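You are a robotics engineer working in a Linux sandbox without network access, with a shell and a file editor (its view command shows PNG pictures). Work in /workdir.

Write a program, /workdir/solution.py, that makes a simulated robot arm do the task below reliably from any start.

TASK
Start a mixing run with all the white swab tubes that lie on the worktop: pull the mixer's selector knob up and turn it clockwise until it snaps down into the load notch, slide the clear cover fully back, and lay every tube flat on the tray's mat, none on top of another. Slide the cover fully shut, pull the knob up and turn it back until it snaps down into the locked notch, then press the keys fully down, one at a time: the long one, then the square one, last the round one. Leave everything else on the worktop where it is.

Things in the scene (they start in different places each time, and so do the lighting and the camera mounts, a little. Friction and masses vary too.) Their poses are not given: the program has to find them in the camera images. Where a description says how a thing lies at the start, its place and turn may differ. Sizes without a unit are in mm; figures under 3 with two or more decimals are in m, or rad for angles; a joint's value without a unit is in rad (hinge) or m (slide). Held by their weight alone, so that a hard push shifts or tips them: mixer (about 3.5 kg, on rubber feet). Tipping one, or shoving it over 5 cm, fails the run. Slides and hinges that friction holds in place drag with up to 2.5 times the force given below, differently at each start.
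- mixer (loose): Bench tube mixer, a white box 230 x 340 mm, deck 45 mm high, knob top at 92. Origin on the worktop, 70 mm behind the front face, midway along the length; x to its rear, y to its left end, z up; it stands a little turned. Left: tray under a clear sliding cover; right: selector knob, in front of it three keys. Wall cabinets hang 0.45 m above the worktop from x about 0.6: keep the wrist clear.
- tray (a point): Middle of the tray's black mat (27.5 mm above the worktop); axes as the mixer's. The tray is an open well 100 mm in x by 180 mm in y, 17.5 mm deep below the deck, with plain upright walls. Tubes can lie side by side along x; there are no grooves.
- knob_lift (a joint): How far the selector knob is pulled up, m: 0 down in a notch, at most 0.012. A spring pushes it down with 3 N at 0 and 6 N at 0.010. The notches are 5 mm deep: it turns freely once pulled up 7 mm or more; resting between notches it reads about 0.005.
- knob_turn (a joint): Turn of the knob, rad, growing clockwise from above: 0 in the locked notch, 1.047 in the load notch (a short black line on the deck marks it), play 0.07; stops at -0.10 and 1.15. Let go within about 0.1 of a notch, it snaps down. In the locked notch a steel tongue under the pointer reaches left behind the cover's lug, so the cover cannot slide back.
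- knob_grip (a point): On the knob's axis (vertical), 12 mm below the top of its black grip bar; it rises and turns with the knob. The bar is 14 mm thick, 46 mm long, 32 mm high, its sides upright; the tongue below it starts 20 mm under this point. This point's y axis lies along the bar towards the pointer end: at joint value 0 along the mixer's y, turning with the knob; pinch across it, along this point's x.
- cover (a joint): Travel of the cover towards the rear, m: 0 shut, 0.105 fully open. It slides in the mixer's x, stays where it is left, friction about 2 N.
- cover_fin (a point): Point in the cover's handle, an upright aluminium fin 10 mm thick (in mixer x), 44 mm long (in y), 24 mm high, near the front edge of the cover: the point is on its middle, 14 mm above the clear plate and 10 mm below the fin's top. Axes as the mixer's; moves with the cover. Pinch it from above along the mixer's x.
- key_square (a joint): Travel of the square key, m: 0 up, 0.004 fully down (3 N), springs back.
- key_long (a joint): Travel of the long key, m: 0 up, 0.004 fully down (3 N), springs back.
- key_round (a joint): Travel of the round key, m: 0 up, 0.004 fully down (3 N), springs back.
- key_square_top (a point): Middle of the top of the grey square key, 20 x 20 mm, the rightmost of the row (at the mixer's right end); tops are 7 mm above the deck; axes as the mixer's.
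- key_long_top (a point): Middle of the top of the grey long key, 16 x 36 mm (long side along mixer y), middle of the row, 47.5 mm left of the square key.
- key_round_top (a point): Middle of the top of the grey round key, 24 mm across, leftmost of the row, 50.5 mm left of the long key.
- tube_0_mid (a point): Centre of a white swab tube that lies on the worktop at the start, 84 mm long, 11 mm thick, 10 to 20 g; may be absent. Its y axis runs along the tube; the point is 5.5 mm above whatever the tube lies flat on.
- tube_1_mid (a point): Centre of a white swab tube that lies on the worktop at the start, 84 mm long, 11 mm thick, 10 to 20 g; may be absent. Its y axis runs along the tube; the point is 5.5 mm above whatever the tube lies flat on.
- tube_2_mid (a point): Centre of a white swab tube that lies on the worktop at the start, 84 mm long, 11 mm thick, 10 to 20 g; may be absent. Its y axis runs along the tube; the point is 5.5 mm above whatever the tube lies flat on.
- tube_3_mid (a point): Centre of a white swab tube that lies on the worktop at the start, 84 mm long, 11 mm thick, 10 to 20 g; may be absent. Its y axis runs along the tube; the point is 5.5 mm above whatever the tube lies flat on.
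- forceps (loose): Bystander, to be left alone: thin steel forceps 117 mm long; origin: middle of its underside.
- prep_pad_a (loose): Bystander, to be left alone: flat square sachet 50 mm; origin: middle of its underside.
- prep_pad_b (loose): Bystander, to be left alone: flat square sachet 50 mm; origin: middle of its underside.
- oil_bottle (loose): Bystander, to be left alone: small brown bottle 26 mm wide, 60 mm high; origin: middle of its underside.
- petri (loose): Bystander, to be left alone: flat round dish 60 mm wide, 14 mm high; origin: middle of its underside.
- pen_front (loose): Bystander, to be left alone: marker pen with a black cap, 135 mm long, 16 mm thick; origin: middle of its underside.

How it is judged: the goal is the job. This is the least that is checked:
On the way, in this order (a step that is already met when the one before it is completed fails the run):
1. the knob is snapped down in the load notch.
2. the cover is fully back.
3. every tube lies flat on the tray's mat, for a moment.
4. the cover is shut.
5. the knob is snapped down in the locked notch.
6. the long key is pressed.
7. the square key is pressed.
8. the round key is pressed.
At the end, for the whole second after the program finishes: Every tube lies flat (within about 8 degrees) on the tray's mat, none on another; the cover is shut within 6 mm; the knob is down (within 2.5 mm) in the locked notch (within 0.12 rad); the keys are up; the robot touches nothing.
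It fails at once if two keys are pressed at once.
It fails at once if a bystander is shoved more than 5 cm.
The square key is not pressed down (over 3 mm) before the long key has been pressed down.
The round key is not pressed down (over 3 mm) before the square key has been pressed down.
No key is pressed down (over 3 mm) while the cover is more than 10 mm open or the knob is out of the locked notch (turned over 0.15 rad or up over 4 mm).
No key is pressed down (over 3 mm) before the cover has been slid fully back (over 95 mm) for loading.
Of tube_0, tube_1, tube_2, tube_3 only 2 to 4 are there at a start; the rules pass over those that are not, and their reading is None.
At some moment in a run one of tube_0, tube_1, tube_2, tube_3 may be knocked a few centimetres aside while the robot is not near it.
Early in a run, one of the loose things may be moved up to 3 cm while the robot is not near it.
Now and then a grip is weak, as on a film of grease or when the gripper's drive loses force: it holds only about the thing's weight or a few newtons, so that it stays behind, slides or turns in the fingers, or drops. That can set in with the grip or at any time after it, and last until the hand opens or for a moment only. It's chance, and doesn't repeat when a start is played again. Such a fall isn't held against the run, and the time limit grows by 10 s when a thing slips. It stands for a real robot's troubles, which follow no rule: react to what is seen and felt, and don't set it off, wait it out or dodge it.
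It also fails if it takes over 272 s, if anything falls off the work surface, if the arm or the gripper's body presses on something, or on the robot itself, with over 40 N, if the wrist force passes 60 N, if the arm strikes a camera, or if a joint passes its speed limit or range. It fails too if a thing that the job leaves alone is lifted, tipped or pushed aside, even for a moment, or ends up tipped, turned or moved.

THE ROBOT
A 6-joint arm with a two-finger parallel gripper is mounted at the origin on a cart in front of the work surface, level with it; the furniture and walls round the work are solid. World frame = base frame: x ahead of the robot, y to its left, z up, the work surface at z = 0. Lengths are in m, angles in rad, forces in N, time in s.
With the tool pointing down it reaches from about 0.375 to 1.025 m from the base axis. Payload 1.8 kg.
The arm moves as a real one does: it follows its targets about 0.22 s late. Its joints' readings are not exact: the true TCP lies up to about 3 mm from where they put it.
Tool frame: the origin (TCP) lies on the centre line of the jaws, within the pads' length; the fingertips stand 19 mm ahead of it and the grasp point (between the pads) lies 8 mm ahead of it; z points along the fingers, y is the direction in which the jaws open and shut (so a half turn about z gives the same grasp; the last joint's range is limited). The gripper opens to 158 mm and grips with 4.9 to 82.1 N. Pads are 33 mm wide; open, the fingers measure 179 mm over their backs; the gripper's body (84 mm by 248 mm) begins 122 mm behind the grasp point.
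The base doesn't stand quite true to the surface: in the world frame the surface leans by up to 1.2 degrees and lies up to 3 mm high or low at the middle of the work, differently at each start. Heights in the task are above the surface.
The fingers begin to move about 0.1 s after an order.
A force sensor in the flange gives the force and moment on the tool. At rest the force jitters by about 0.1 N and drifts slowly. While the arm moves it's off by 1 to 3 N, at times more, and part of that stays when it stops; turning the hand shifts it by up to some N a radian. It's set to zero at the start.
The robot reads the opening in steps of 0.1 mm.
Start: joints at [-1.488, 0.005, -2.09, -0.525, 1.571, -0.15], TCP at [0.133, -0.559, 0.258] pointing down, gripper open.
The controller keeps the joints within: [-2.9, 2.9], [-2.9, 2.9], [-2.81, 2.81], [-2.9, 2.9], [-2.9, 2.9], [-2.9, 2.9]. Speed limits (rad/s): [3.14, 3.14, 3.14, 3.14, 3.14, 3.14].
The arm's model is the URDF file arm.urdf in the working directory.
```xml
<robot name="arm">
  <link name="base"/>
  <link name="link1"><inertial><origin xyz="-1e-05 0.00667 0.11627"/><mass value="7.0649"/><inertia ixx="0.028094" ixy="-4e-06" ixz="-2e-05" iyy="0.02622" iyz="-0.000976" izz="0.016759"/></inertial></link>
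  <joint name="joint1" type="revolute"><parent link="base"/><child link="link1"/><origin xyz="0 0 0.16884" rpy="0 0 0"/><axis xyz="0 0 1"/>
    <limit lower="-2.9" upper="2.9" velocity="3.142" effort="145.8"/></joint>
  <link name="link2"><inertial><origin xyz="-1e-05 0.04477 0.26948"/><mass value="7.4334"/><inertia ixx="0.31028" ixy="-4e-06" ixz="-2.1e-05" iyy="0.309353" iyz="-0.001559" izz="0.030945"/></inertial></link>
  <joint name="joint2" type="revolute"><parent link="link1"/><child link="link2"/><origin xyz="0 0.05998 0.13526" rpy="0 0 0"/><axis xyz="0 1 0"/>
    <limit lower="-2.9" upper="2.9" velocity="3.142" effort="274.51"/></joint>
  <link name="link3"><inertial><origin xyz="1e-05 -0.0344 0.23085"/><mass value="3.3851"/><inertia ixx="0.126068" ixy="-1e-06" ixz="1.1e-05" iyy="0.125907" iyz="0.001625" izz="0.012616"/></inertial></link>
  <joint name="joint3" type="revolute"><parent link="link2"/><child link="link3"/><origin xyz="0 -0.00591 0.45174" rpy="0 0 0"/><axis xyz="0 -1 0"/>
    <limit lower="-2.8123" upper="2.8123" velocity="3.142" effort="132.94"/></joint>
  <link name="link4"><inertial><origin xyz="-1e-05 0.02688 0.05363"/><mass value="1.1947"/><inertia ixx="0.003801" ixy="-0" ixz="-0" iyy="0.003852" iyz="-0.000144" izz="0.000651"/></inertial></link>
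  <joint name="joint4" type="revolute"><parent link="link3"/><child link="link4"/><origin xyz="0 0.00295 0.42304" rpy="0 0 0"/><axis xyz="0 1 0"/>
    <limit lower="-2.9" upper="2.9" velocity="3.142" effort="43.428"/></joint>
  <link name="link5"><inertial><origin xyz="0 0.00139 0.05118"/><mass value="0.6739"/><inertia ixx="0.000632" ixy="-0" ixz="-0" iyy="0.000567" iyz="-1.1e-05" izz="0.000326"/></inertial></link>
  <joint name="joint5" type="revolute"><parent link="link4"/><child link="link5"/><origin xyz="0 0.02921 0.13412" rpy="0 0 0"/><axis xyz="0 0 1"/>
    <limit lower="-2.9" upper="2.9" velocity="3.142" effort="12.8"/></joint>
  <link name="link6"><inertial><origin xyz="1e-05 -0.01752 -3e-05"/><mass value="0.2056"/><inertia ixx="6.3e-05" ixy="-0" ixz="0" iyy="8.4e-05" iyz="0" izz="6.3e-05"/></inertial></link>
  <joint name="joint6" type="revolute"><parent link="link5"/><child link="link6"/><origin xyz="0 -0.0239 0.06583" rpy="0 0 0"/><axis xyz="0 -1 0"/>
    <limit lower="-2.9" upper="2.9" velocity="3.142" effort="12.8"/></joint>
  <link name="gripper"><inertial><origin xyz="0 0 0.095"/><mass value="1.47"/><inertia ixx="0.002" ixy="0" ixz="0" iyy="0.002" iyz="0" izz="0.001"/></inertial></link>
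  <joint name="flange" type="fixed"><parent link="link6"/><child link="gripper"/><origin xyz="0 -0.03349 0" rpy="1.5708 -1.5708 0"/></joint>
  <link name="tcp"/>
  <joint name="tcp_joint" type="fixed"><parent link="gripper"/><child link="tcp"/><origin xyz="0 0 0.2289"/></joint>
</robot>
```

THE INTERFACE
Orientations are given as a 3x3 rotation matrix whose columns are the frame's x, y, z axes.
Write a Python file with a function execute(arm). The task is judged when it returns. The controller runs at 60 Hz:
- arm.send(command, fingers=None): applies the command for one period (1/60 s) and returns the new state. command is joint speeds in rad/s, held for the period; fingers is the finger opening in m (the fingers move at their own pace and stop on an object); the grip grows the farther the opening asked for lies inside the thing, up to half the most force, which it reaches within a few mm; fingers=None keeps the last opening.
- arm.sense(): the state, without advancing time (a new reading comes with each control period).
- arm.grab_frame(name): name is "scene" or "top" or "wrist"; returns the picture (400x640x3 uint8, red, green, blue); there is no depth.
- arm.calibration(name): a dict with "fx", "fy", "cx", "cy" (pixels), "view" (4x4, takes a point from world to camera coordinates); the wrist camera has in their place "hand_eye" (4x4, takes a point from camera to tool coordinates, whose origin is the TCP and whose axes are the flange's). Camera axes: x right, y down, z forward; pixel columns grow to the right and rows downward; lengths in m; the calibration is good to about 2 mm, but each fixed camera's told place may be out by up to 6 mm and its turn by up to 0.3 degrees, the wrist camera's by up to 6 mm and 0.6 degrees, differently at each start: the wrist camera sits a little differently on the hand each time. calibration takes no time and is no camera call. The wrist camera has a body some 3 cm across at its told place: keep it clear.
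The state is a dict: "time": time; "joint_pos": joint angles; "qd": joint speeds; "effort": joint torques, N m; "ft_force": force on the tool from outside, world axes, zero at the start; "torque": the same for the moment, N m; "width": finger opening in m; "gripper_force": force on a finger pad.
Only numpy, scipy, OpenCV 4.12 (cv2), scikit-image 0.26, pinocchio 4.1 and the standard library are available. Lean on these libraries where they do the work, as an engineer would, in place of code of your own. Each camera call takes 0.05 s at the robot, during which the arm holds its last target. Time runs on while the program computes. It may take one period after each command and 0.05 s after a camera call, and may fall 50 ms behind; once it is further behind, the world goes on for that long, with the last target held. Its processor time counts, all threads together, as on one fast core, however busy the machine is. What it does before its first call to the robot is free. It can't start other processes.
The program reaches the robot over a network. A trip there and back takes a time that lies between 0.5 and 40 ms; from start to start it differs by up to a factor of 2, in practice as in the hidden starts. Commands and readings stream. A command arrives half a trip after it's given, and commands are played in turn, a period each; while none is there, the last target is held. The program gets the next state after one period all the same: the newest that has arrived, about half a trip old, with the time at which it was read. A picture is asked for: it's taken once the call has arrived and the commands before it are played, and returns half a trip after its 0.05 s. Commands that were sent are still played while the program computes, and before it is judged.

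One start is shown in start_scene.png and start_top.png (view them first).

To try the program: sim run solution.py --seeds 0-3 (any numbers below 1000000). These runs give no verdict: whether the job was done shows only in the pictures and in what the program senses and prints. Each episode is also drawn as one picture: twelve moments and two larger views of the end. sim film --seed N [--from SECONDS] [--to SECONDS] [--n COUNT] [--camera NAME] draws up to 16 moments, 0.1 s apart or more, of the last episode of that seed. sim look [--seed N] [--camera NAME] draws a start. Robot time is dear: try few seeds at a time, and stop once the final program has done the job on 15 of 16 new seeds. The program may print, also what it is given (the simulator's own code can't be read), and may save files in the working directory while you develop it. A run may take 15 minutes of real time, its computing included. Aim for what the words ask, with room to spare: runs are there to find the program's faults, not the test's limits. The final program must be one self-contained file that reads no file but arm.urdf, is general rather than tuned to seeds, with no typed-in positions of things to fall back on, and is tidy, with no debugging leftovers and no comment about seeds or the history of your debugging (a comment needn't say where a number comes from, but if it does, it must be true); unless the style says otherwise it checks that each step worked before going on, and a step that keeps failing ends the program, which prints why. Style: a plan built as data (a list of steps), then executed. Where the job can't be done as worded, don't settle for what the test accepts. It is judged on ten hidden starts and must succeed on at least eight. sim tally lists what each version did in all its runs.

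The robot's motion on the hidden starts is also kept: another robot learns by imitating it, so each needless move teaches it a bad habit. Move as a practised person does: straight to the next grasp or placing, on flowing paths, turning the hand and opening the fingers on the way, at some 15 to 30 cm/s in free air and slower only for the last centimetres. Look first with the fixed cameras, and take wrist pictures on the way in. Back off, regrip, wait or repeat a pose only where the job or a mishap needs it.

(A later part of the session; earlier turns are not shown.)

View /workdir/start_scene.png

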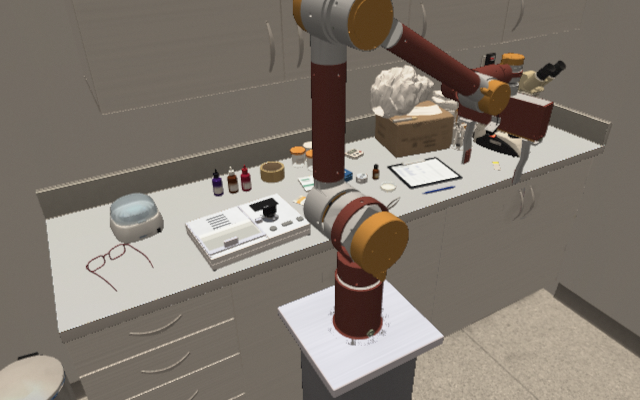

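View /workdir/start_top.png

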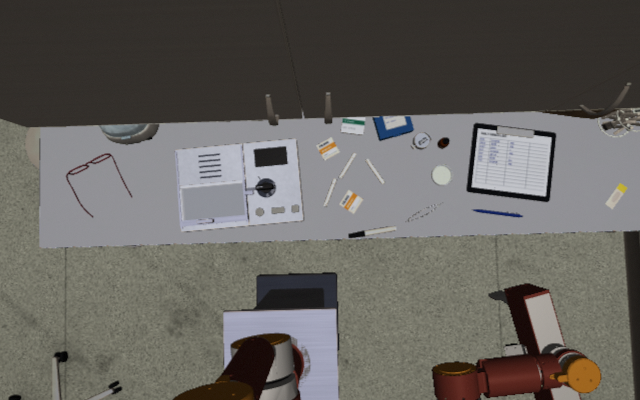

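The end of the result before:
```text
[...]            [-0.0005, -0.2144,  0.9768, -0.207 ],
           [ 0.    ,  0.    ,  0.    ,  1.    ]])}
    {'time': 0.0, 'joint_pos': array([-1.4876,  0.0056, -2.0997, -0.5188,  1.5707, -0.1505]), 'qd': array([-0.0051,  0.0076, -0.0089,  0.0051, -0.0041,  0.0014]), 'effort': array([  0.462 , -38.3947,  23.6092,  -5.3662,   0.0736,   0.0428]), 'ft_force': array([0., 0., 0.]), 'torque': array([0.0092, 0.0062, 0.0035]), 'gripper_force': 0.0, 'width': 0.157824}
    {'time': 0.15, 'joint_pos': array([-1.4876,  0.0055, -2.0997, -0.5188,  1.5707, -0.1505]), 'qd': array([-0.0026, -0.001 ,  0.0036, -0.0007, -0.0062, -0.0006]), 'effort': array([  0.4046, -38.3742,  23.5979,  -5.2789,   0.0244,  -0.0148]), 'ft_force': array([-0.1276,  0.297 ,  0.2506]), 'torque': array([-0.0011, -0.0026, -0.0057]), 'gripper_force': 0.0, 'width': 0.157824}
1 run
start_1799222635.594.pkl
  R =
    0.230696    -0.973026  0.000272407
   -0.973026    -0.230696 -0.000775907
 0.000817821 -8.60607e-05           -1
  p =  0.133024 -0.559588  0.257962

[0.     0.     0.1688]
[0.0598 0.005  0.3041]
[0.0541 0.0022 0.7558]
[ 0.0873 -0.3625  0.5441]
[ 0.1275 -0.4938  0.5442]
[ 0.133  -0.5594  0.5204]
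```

```bash
cd /workdir; cat > u.py <<'E'
import numpy as np, cv2, pickle, glob
np.set_printoptions(precision=4,suppress=True,linewidth=160)
def K(c): return np.array([[c['fx'],0,c['cx']],[0,c['fy'],c['cy']],[0,0,1]])
def rect(img,c,V,z,x0,x1,y0,y1,res,M=np.eye(4)):
    # up = +x, left = +y
    A=np.array([[0,-res,x1],[-res,0,y1],[0,0,z],[0,0,1]])
    H=K(c)@(V@M)[:3]@A
    return cv2.warpPerspective(img,H,(int((y1-y0)/res),int((x1-x0)/res)),flags=cv2.INTER_CUBIC|cv2.WARP_INVERSE_MAP)
def save(n,im): cv2.imwrite(n,im[...,::-1] if im.ndim==3 else im)
E
python - <<'E'
from u import *
d=pickle.load(open(glob.glob('d/start*')[0],'rb'))
c,im=d['top']
save('m.png',rect(im,c,c['view'],0.045,0.25,0.75,-0.6,0.5,0.001))
save('m2.png',cv2.resize(d['scene'][1][0:330,150:600],None,fx=3,fy=3,interpolation=cv2.INTER_CUBIC))
E
```

View /workdir/m.png

View /workdir/m2.png

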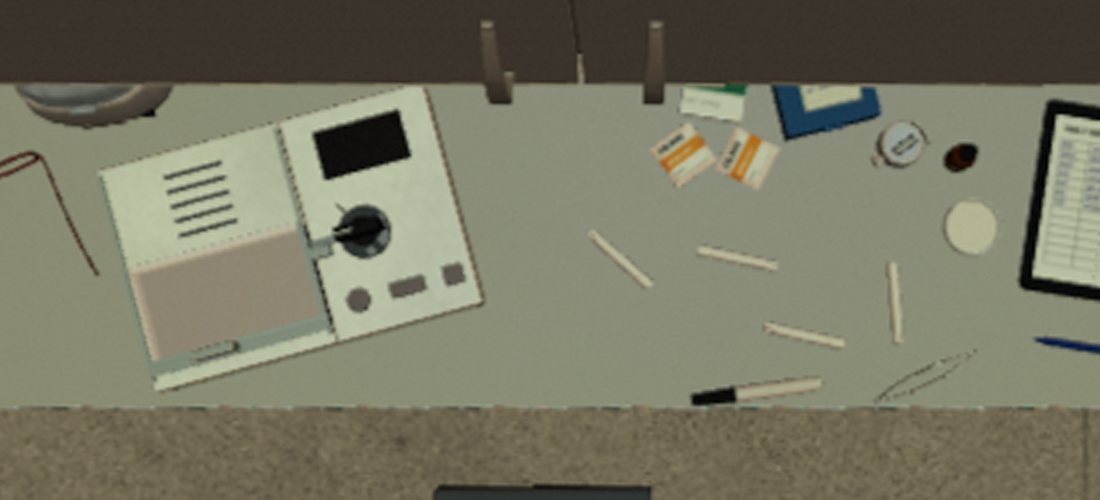

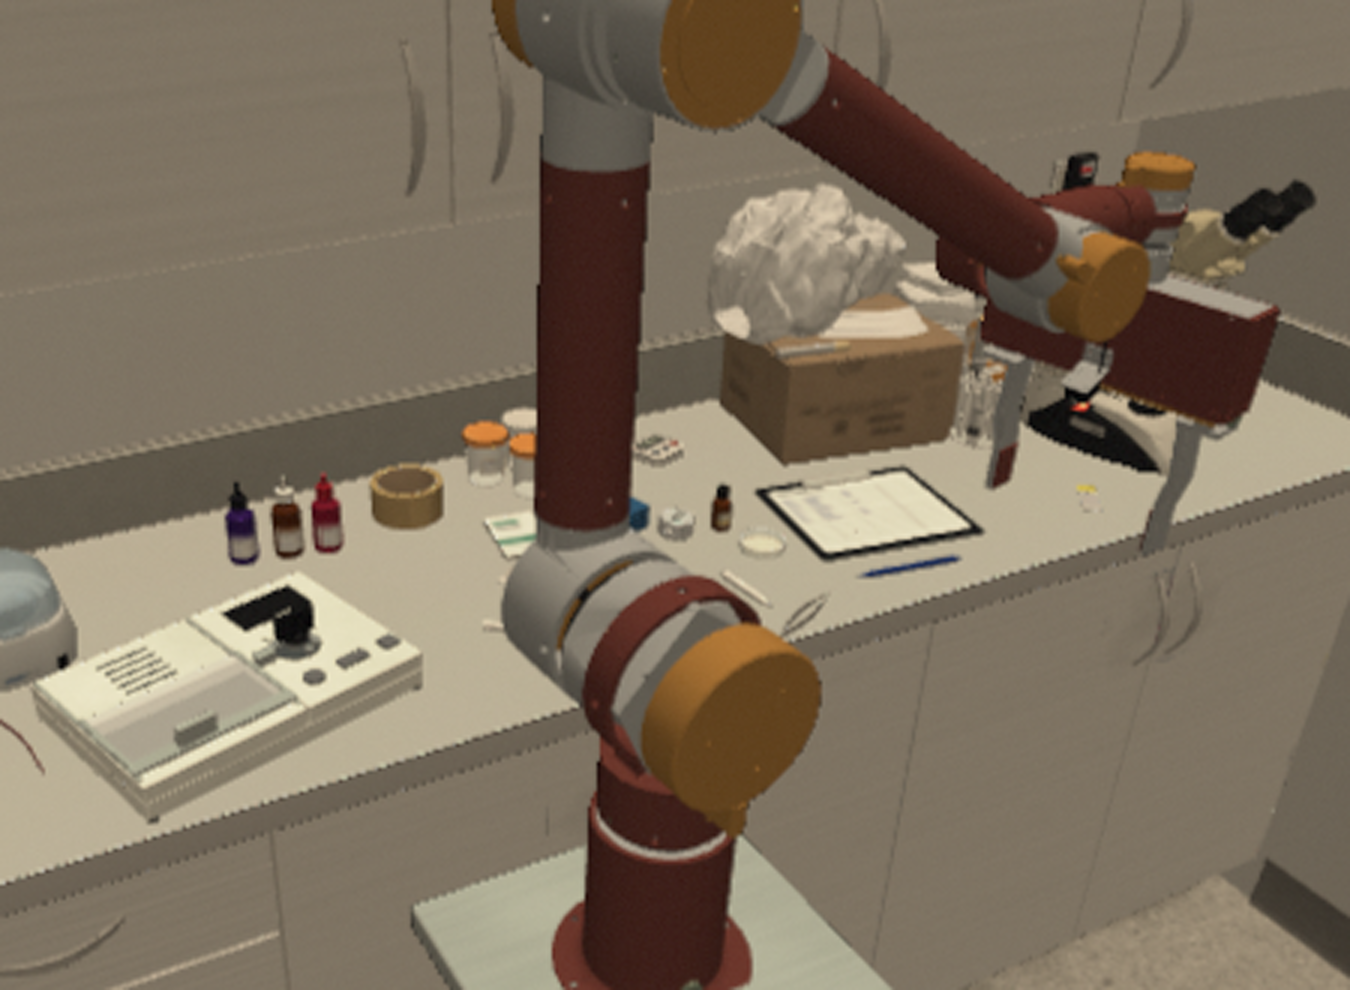

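```bash
cd /workdir; cat > p1.py <<'E'
import numpy as np, pickle, time, pinocchio as pin
m=pin.buildModelFromUrdf('arm.urdf');d=m.createData();F=m.getFrameId('tcp')
def fk(q):
    pin.framesForwardKinematics(m,d,q); return d.oMf[F].homogeneous.copy()
def Rz(a): 
    c,s=np.cos(a),np.sin(a); return np.array([[c,s,0],[s,-c,0],[0,0,-1.]])
def ik(q,p,R):
    q=q.copy()
    for _ in range(4):
        T=fk(q); e=np.r_[p-T[:3,3],pin.log3(R@T[:3,:3].T)]
        q+=np.linalg.solve(pin.computeFrameJacobian(m,d,q,F,pin.LOCAL_WORLD_ALIGNED),e)
    return q
def execute(arm):
    s=arm.sense(); q=s['joint_pos'].copy(); T=fk(q)
    cur=np.r_[T[:3,3],np.arctan2(T[1,0],T[0,0])]
    log=[];pics=[]
    out={n:(arm.calibration(n),arm.grab_frame(n)) for n in ("scene","top","wrist")}
    out['q0']=q.copy()
    def go(g,T,w=None,wait=40,pic=True):
        nonlocal q,cur
        g=np.array(g);n=int(T*60)
        for i in range(1,n+1):
            u=i/n;u=u**3*(10-15*u+6*u*u);x=cur+(g-cur)*u
            qn=ik(q,x[:3],Rz(x[3]));s=arm.send((qn-q)*60,w);q=qn;log.append((q.copy(),s))
        cur=g
        for i in range(wait): s=arm.send(np.zeros(6),w);log.append((q.copy(),s))
        if pic:
            t0=s['time'];im=arm.grab_frame('wrist');s=arm.sense();pics.append((s,im));print(t0,s['time'],(s['joint_pos']-q).round(4),s['ft_force'].round(2),s['width'])
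    go([0.42,-0.25,0.17,0.],2.5,0.1)
    go([0.45,0.10,0.15,1.85],2.5,0.05)
    out['scene2']=arm.grab_frame('scene');out['top2']=arm.grab_frame('top')
    go([0.50,0.137,0.125,1.85],1,0.04)
    go([0.47,0.137,0.14,0.8],1.5,0.03)
    go([0.45,0.2,0.14,0.],1.5,0.02)
    go([0.45,0.25,0.14,-1.3],1.5,0.0)
    go([0.42,0.28,0.11,1.85],3,0.04)
    go([0.44,0.15,0.2,1.85],1.5,0.04)
    go([0.46,-0.12,0.13,0.8],2,0.04)
    go([0.48,-0.12,0.06,0.8],1,0.04)
    out['scene3']=arm.grab_frame('scene')
    out['log']=log;out['pics']=pics
    pickle.dump(out,open(f'/workdir/d/p1_{time.time():.3f}.pkl','wb'))
E
time sim run p1.py --seeds 1; python - <<'E'
from u import *
d=pickle.load(open(sorted(glob.glob('d/p1*'))[-1],'rb'))
ims=[p[1] for p in d['pics']]+[d['scene2'],d['scene3']]
save('m.png',np.vstack([np.hstack(ims[i:i+3]) for i in (0,3,6,9)]))
E
```

View /workdir/m.png

```text
seed 1: ran (26.78 s)
  peaks (forces smoothed over 0.04 s; joint_speed as a share of its limit): {'wrist_N': 1.37, 'joint_speed': 0.6}
  printed:
    3.3167 3.3667 [ 0.     -0.0001  0.0094 -0.0062 -0.0001  0.    ] [1.07 7.91 0.04] 0.099968
    6.5333 6.5917 [-0.     -0.0001  0.0094 -0.0062  0.0005 -0.    ] [-7.99  9.62 -0.42] 0.050047999999999995
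    8.3583 8.4083 [ 0.     -0.0003  0.0094 -0.0062  0.0001 -0.    ] [-7.68  9.57  0.26] 0.040063999999999995
    10.575 10.625 [ 0.0001 -0.0001  0.0096 -0.0066  0.     -0.0001] [-0.6  10.87 -0.15] 0.029952
    12.7917 12.8417 [ 0.     -0.0001  0.0093 -0.0058  0.     -0.0001] [1.64 7.79 0.44] 0.019968
    15.0083 15.0583 [ 0.0001 -0.0001  0.0094 -0.0063  0.0001 -0.0001] [ 0.59  0.53 -0.49] 0.000512
    18.725 18.775 [ 0.0001 -0.0001  0.0095 -0.006   0.0001  0.0001] [-7.25  9.07  0.11] 0.040063999999999995
    20.9417 21.0 [ 0.0003 -0.      0.0093 -0.0062  0.0001 -0.    ] [-7.52  9.57 -0.22] 0.040063999999999995
    23.6667 23.7167 [ 0.0003 -0.0001  0.0094 -0.0062 -0.      0.    ] [-1.44 11.35 -0.14] 0.040063999999999995
    25.3833 25.4333 [ 0.0004 -0.0004  0.0109 -0.0062 -0.     -0.    ] [-1.17 10.83  0.59] 0.040063999999999995
seed 1 drawn, picture: /workdir/pics/film_2_1.png
1 run

real	1m20.228s
user	0m0.039s
sys	0m0.010s
```

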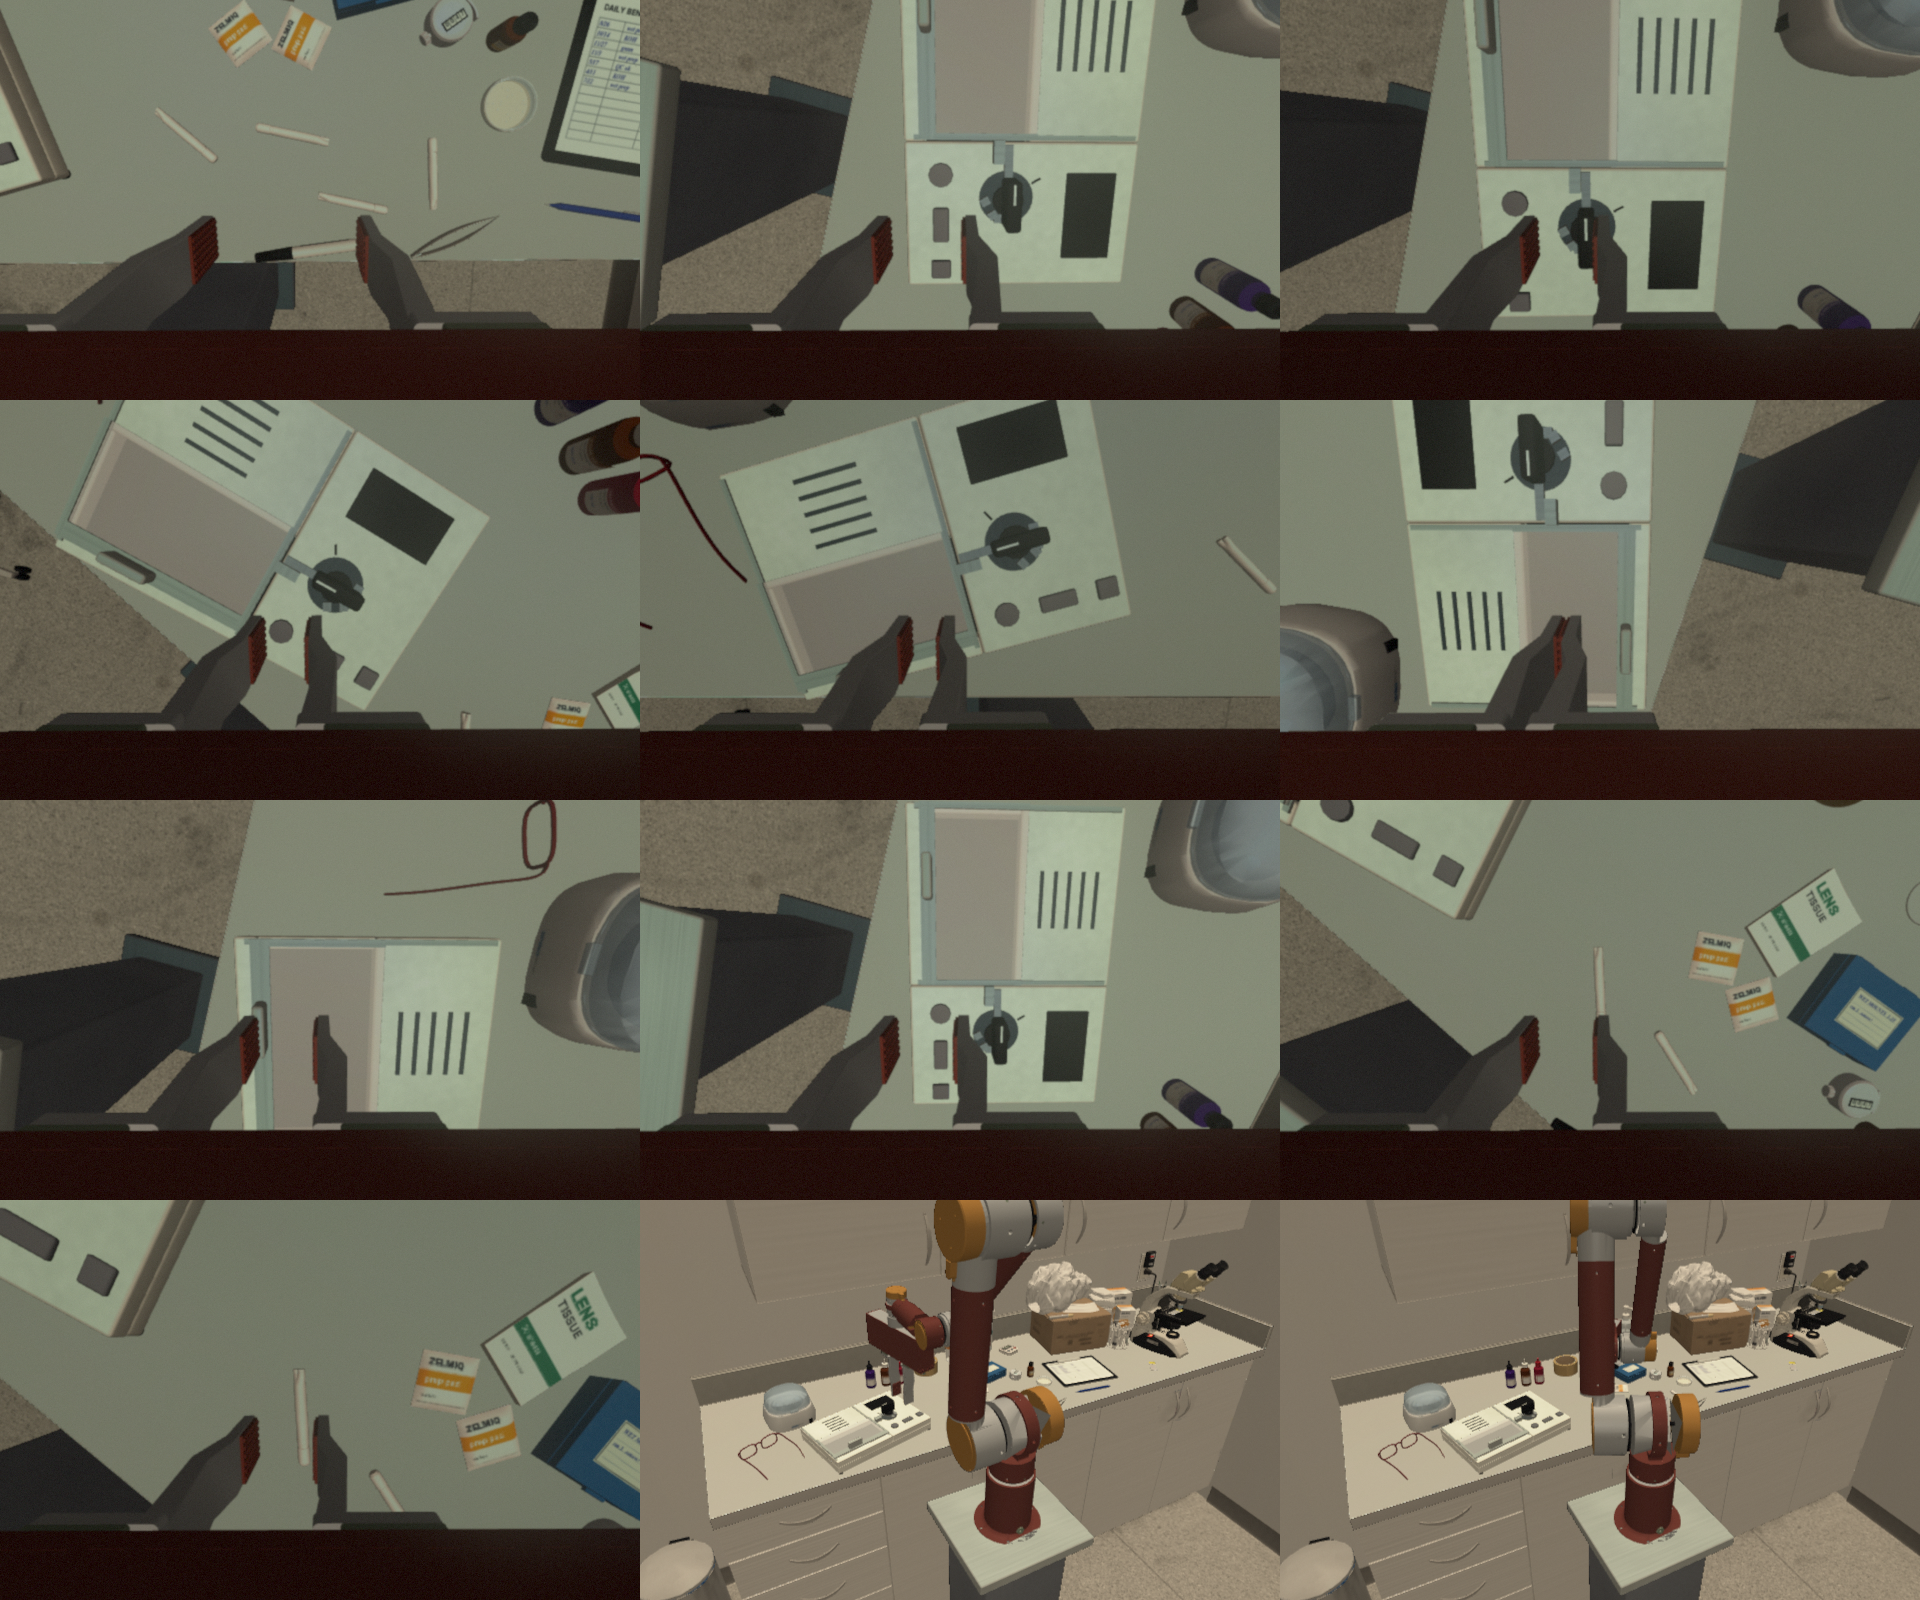

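```bash
cd /workdir; python -c "import matplotlib" ; cat >> u.py <<'E'
def plot(name,t,series,h=220,w=1500):
    rows=[]
    for lab,Y in series:
        Y=np.asarray(Y,float).reshape(len(t),-1); im=np.full((h,w,3),255,np.uint8)
        lo,hi=Y.min(),Y.max()+1e-9
        X=(t-t[0])/(t[-1]-t[0])*(w-80)+70
        for s in np.arange(np.ceil(t[0]),t[-1],max(1,int((t[-1]-t[0])/30))):
            x=int((s-t[0])/(t[-1]-t[0])*(w-80)+70);cv2.line(im,(x,0),(x,h),(225,225,225));cv2.putText(im,'%d'%s,(x,h-2),0,.35,(0,0,0))
        for v in np.linspace(lo,hi,5):
            y=int(h-12-(v-lo)/(hi-lo)*(h-24));cv2.line(im,(70,y),(w,y),(225,225,225));cv2.putText(im,'%.4g'%v,(0,y+4),0,.4,(0,0,0))
        for k,c in zip(range(Y.shape[1]),[(255,0,0),(0,160,0),(0,0,255),(200,150,0),(200,0,200),(0,180,180)]):
            cv2.polylines(im,[np.c_[X,h-12-(Y[:,k]-lo)/(hi-lo)*(h-24)].astype(np.int32)],False,c,1,cv2.LINE_AA)
        cv2.putText(im,lab,(80,14),0,.5,(0,0,0));rows.append(im)
    save(name,np.vstack(rows))
E
python - <<'E'
from u import *
from p1 import fk
d=pickle.load(open(sorted(glob.glob('d/p1*'))[-1],'rb'))
L=d['log'];t=np.array([s['time'] for q,s in L]);Q=np.array([q for q,s in L]);M=np.array([s['joint_pos'] for q,s in L]);F=np.array([s['ft_force'] for q,s in L])
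print(t[:8],(M[:40:2]-d['q0']))
R=np.array([fk(q)[:3,:3] for q in M]);A=(R-R[0]).reshape(-1,3);b=np.linalg.lstsq(A,F.ravel(),rcond=1e-2)[0];print(b)
best=[]
for k in range(8,18):
    e=M[k:]-Q[:-k]; best.append(e[30:].std(0)); print(k,best[-1])
k=13
plot('m.png',t[k:],[('err',M[k:]-Q[:-k]),('q',M[k:]),('F',F[k:]),('Fres',(F-(A@b).reshape(-1,3))[k:]),('w',[s['width'] for q,s in L][k:]),('tq',[s['torque'] for q,s in L][k:])])
E
```

View /workdir/m.png

```text
[0.1667 0.1833 0.2    0.2167 0.2333 0.25   0.2667 0.2833] [[-0.     -0.0001  0.     -0.0001 -0.0001 -0.0001]
 [-0.0001 -0.     -0.0001  0.0001 -0.0001 -0.    ]
 [-0.0001 -0.0001 -0.0004  0.0004  0.     -0.    ]
 [ 0.     -0.0007 -0.0012 -0.002  -0.     -0.    ]
 [-0.     -0.0018 -0.0019 -0.0066 -0.0001 -0.    ]
 [-0.     -0.003  -0.0024 -0.0116 -0.     -0.    ]
 [ 0.     -0.0042 -0.0027 -0.016  -0.     -0.    ]
 [ 0.     -0.005  -0.0035 -0.0193 -0.0001 -0.0001]
 [-0.     -0.0058 -0.0045 -0.0218 -0.0001 -0.0001]
 [-0.     -0.0065 -0.0057 -0.0236 -0.     -0.0009]
 [ 0.     -0.0072 -0.0072 -0.0253 -0.0002 -0.0024]
 [ 0.0005 -0.0081 -0.0088 -0.0269 -0.0006 -0.0042]
 [ 0.0018 -0.0091 -0.0105 -0.0285 -0.0004 -0.0064]
 [ 0.0038 -0.0106 -0.0126 -0.0301 -0.0003 -0.0092]
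 [ 0.0061 -0.0122 -0.0151 -0.0316 -0.0002 -0.0125]
 [ 0.009  -0.0141 -0.018  -0.0333 -0.0003 -0.0162]
 [ 0.0124 -0.0164 -0.0214 -0.0349 -0.0004 -0.0207]
 [ 0.0164 -0.0189 -0.0254 -0.0366 -0.0003 -0.0256]
 [ 0.021  -0.0218 -0.0298 -0.0384 -0.0003 -0.0313]
 [ 0.0261 -0.0249 -0.0348 -0.0404 -0.0003 -0.0377]]
[ 5.6803 -2.4296 -0.068 ]
8 [0.0145 0.0092 0.0061 0.0091 0.0003 0.0451]
9 [0.0112 0.0075 0.0052 0.0075 0.0003 0.0351]
10 [0.008  0.0059 0.0044 0.0061 0.0003 0.0253]
11 [0.005  0.0044 0.0037 0.0049 0.0002 0.0161]
12 [0.0027 0.0034 0.0033 0.004  0.0002 0.0094]
13 [0.0035 0.0033 0.0031 0.0039 0.0002 0.0113]
14 [0.0063 0.0042 0.0034 0.0044 0.0002 0.0194]
15 [0.0095 0.0056 0.0039 0.0055 0.0002 0.0289]
16 [0.0127 0.0073 0.0046 0.0069 0.0002 0.0388]
17 [0.016  0.009  0.0054 0.0084 0.0002 0.0489]
Traceback (most recent call last):
  File "<string>", line 1, in <module>
    import matplotlib
ModuleNotFoundError: No module named 'matplotlib'
```

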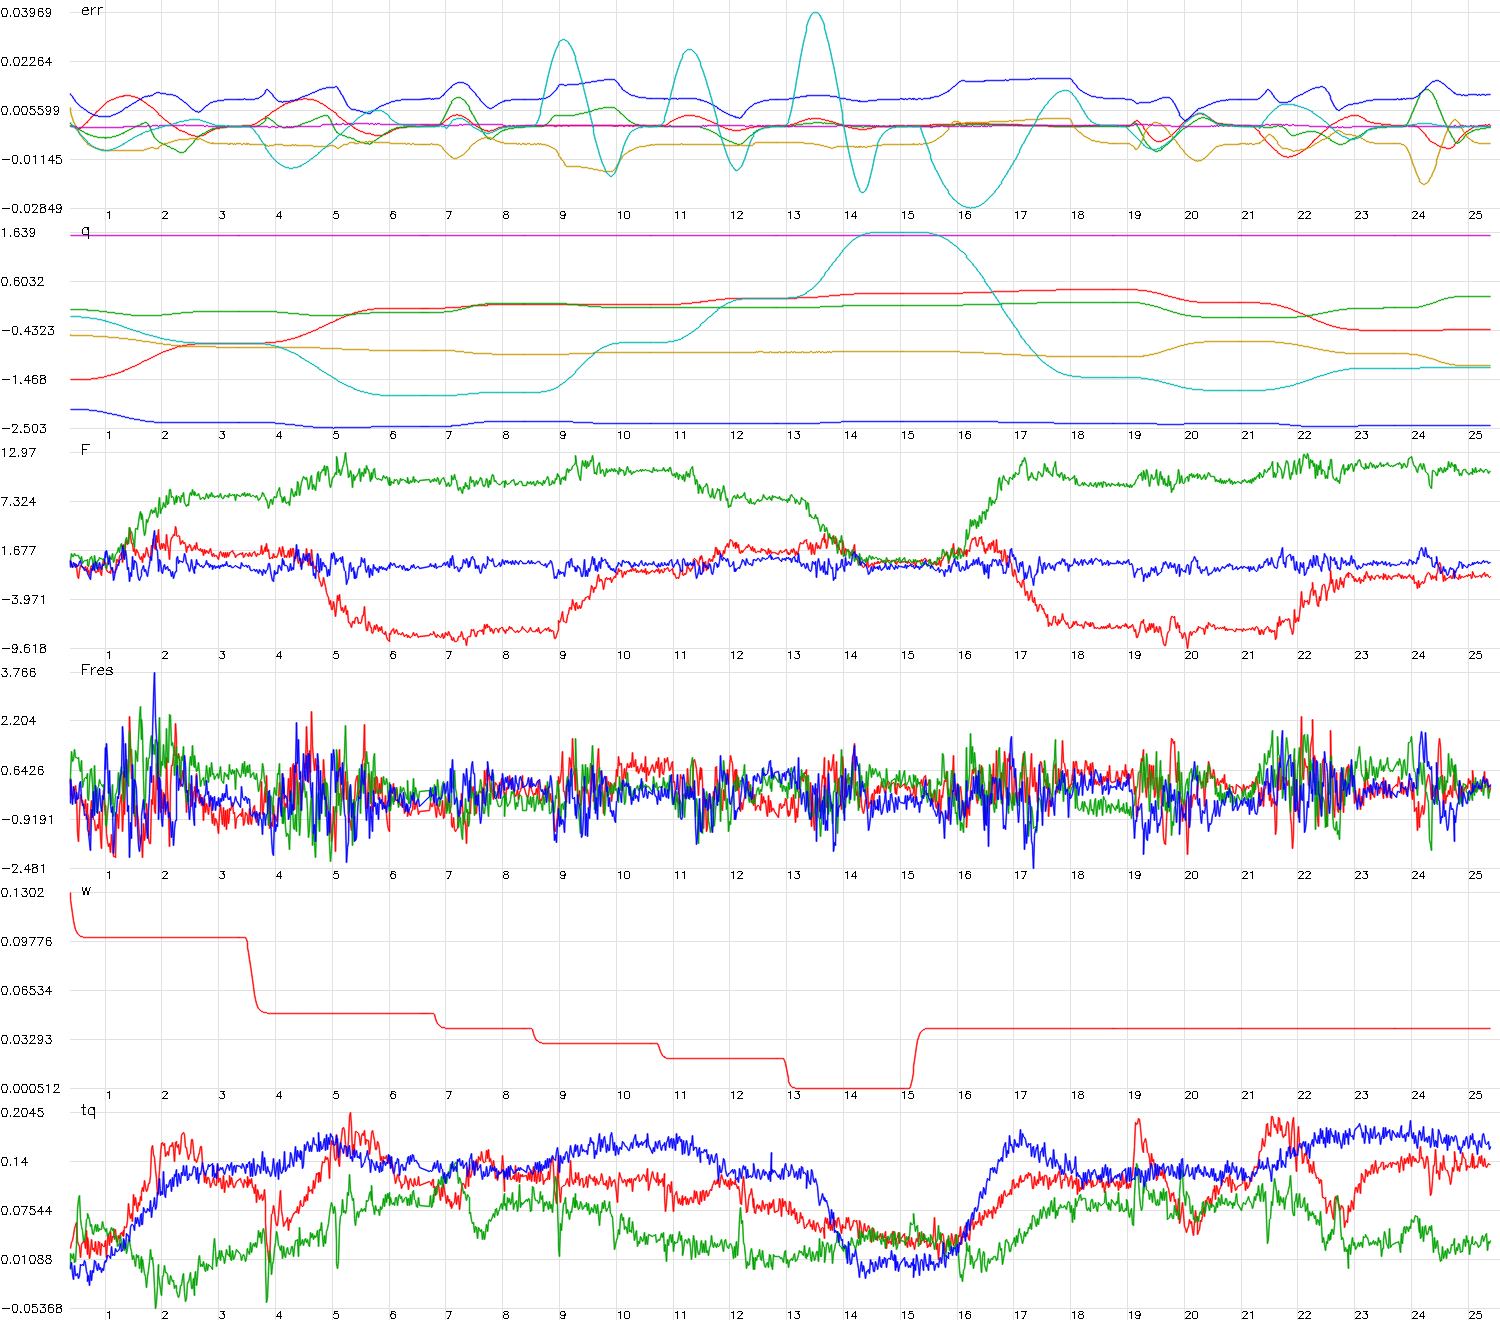

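```bash
cd /workdir; python - <<'E'
from u import *
from p1 import fk
d=pickle.load(open(sorted(glob.glob('d/p1*'))[-1],'rb'))
L=d['log'];t=np.array([s['time'] for q,s in L]);Q=np.array([q for q,s in L]);M=np.array([s['joint_pos'] for q,s in L])
print(d['q0']);print((Q[:40:3]-d['q0']))
off=np.array([0,0,.0094,-.0062,0,0])
P=np.array([fk(q+off)[:3,3] for q in Q]);PM=np.array([fk(q)[:3,3] for q in M])
k=12
sl=slice(900,1150)
plot('m.png',t[k:],[('perr',(PM[k:]-P[:-k])*1000),('p',PM[k:])])
plot('m2.png',t[sl],[('q%d'%j,np.c_[Q[sl,j]+off[j],M[sl,j]]) for j in (1,2,3)]+[('eff',np.array([s['effort'] for q,s in L])[sl,1:4]-L[900][1]['effort'][1:4])])
E
```

View /workdir/m.png

View /workdir/m2.png

```text
[-1.4876  0.0056 -2.0997 -0.5188  1.5707 -0.1505]
[[-0.     -0.0059 -0.0145 -0.0244  0.0001 -0.0001]
 [ 0.0001 -0.006  -0.0146 -0.0244  0.0001 -0.0002]
 [ 0.0005 -0.0063 -0.0151 -0.0246  0.0001 -0.0008]
 [ 0.0014 -0.007  -0.0162 -0.025   0.0001 -0.0022]
 [ 0.0031 -0.0082 -0.0181 -0.0256  0.0001 -0.0045]
 [ 0.0057 -0.01   -0.0209 -0.0267  0.0001 -0.0081]
 [ 0.0093 -0.0125 -0.0249 -0.0281  0.0001 -0.013 ]
 [ 0.014  -0.0158 -0.03   -0.0299  0.0001 -0.0195]
 [ 0.0199 -0.0199 -0.0363 -0.0322  0.0001 -0.0275]
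 [ 0.0273 -0.0247 -0.0439 -0.035   0.0001 -0.0372]
 [ 0.036  -0.0304 -0.0528 -0.0382  0.0001 -0.0485]
 [ 0.0462 -0.0367 -0.0628 -0.0418  0.0001 -0.0614]
 [ 0.058  -0.0438 -0.074  -0.046   0.0001 -0.0758]
 [ 0.0713 -0.0514 -0.0861 -0.0505  0.0001 -0.0917]]
```

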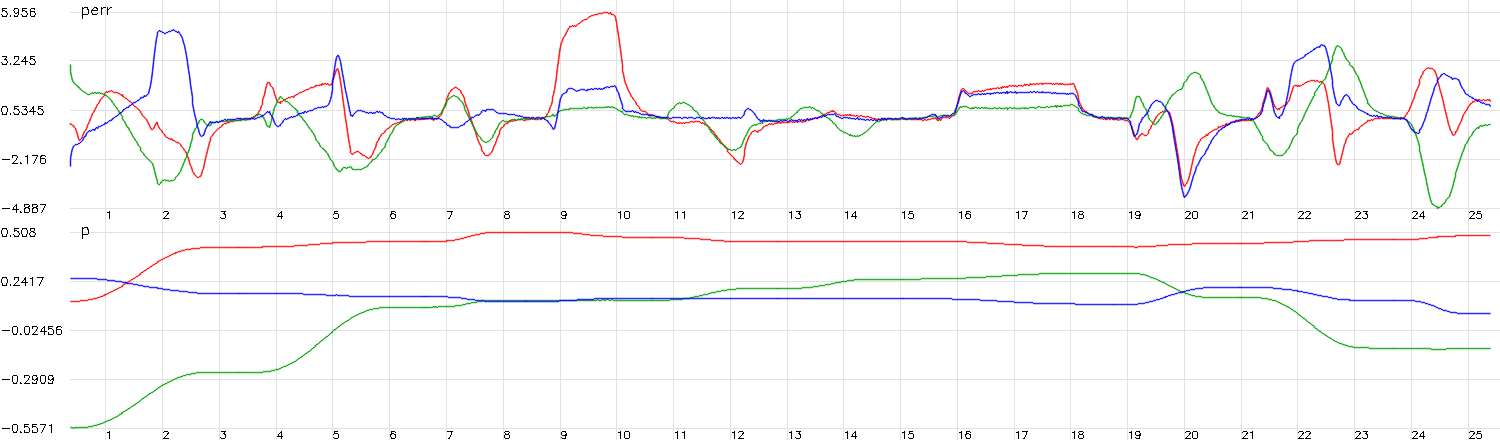

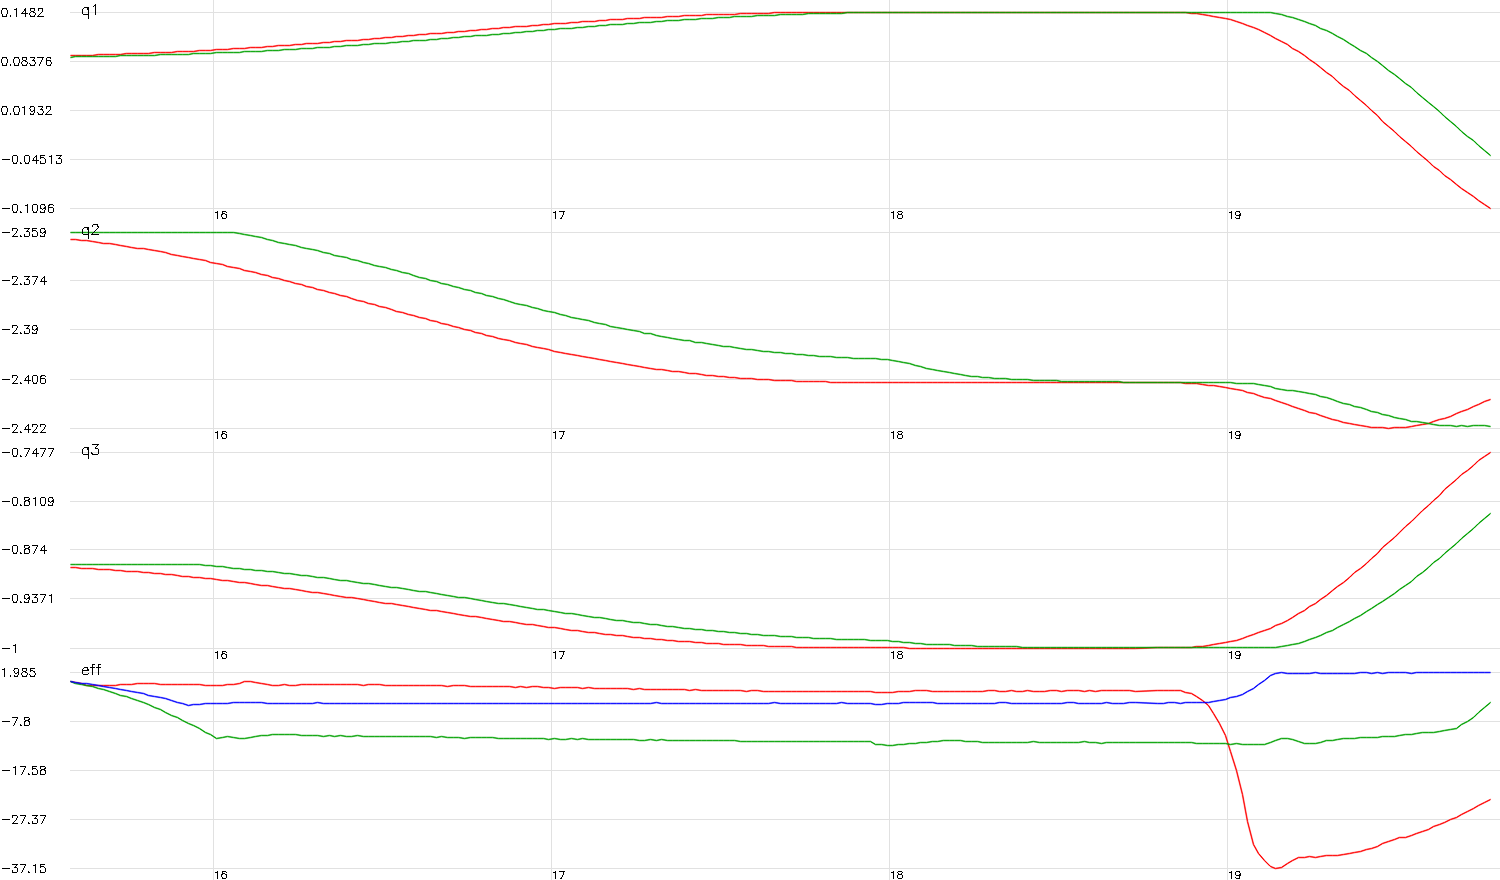

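```bash
cd /workdir; cat > id.py <<'E'
from u import *
from p1 import fk,m,pin
from scipy.optimize import least_squares
from scipy.signal import lfilter
d=pickle.load(open(sorted(glob.glob('d/p1*'))[-1],'rb'))
L=d['log'];t=np.array([s['time'] for q,s in L]);Q=np.array([q for q,s in L]);M=np.array([s['joint_pos'] for q,s in L])
V=np.array([s['qd'] for q,s in L]);E=np.array([s['effort'] for q,s in L])
Q=Q+np.array([0,0,.0094,-.0062,0,0])
dd=m.createData();G=np.array([pin.computeGeneralizedGravity(m,dd,q).copy() for q in M])
print(np.unique(np.diff(t).round(4),return_counts=True))
def filt(x,dl,tau,n):
    i=np.arange(len(x));y=np.interp(i-dl,i,x)
    a=np.exp(-1/60/tau)
    for _ in range(n): y=lfilter([1-a],[1,-a],y-x[0])+x[0]
    return y
for j in (0,5):
  for n in (1,2,3):
    r=least_squares(lambda p:(filt(Q[:,j],p[0],p[1],n)-M[:,j])[60:],[5,0.05],loss='soft_l1',f_scale=.002);print(j,n,r.x,r.fun.std())
    if j==0 and n==1: p=r.x
QF=np.array([filt(Q[:,j],p[0],p[1],1) for j in range(6)]).T
plot('m.png',t,[x for j in (0,1,2,3) for x in [('err%d, v/50'%j,np.c_[np.clip(QF[:,j]-M[:,j],-.012,.012),np.clip(V[:,j]/20,-.005,.005)]),('eff',E[:,j]-G[:,j])]],h=190)
E
python id.py
```

View /workdir/m.png

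```text
(array([0.0166, 0.0167, 0.0666, 0.0667, 0.075 , 0.175 ]), array([490, 980,   3,   4,   1,   1]))
0 1 [5.6811 0.1192] 0.0012708741782059324
0 2 [3.2047 0.084 ] 0.0012749593690633396
0 3 [1.4232 0.0685] 0.0012795403126660073
5 1 [4.9162 0.1335] 0.0006441756075094233
5 2 [2.1445 0.0936] 0.0005438471900227118
5 3 [0.1227 0.0762] 0.000661656429855446
```

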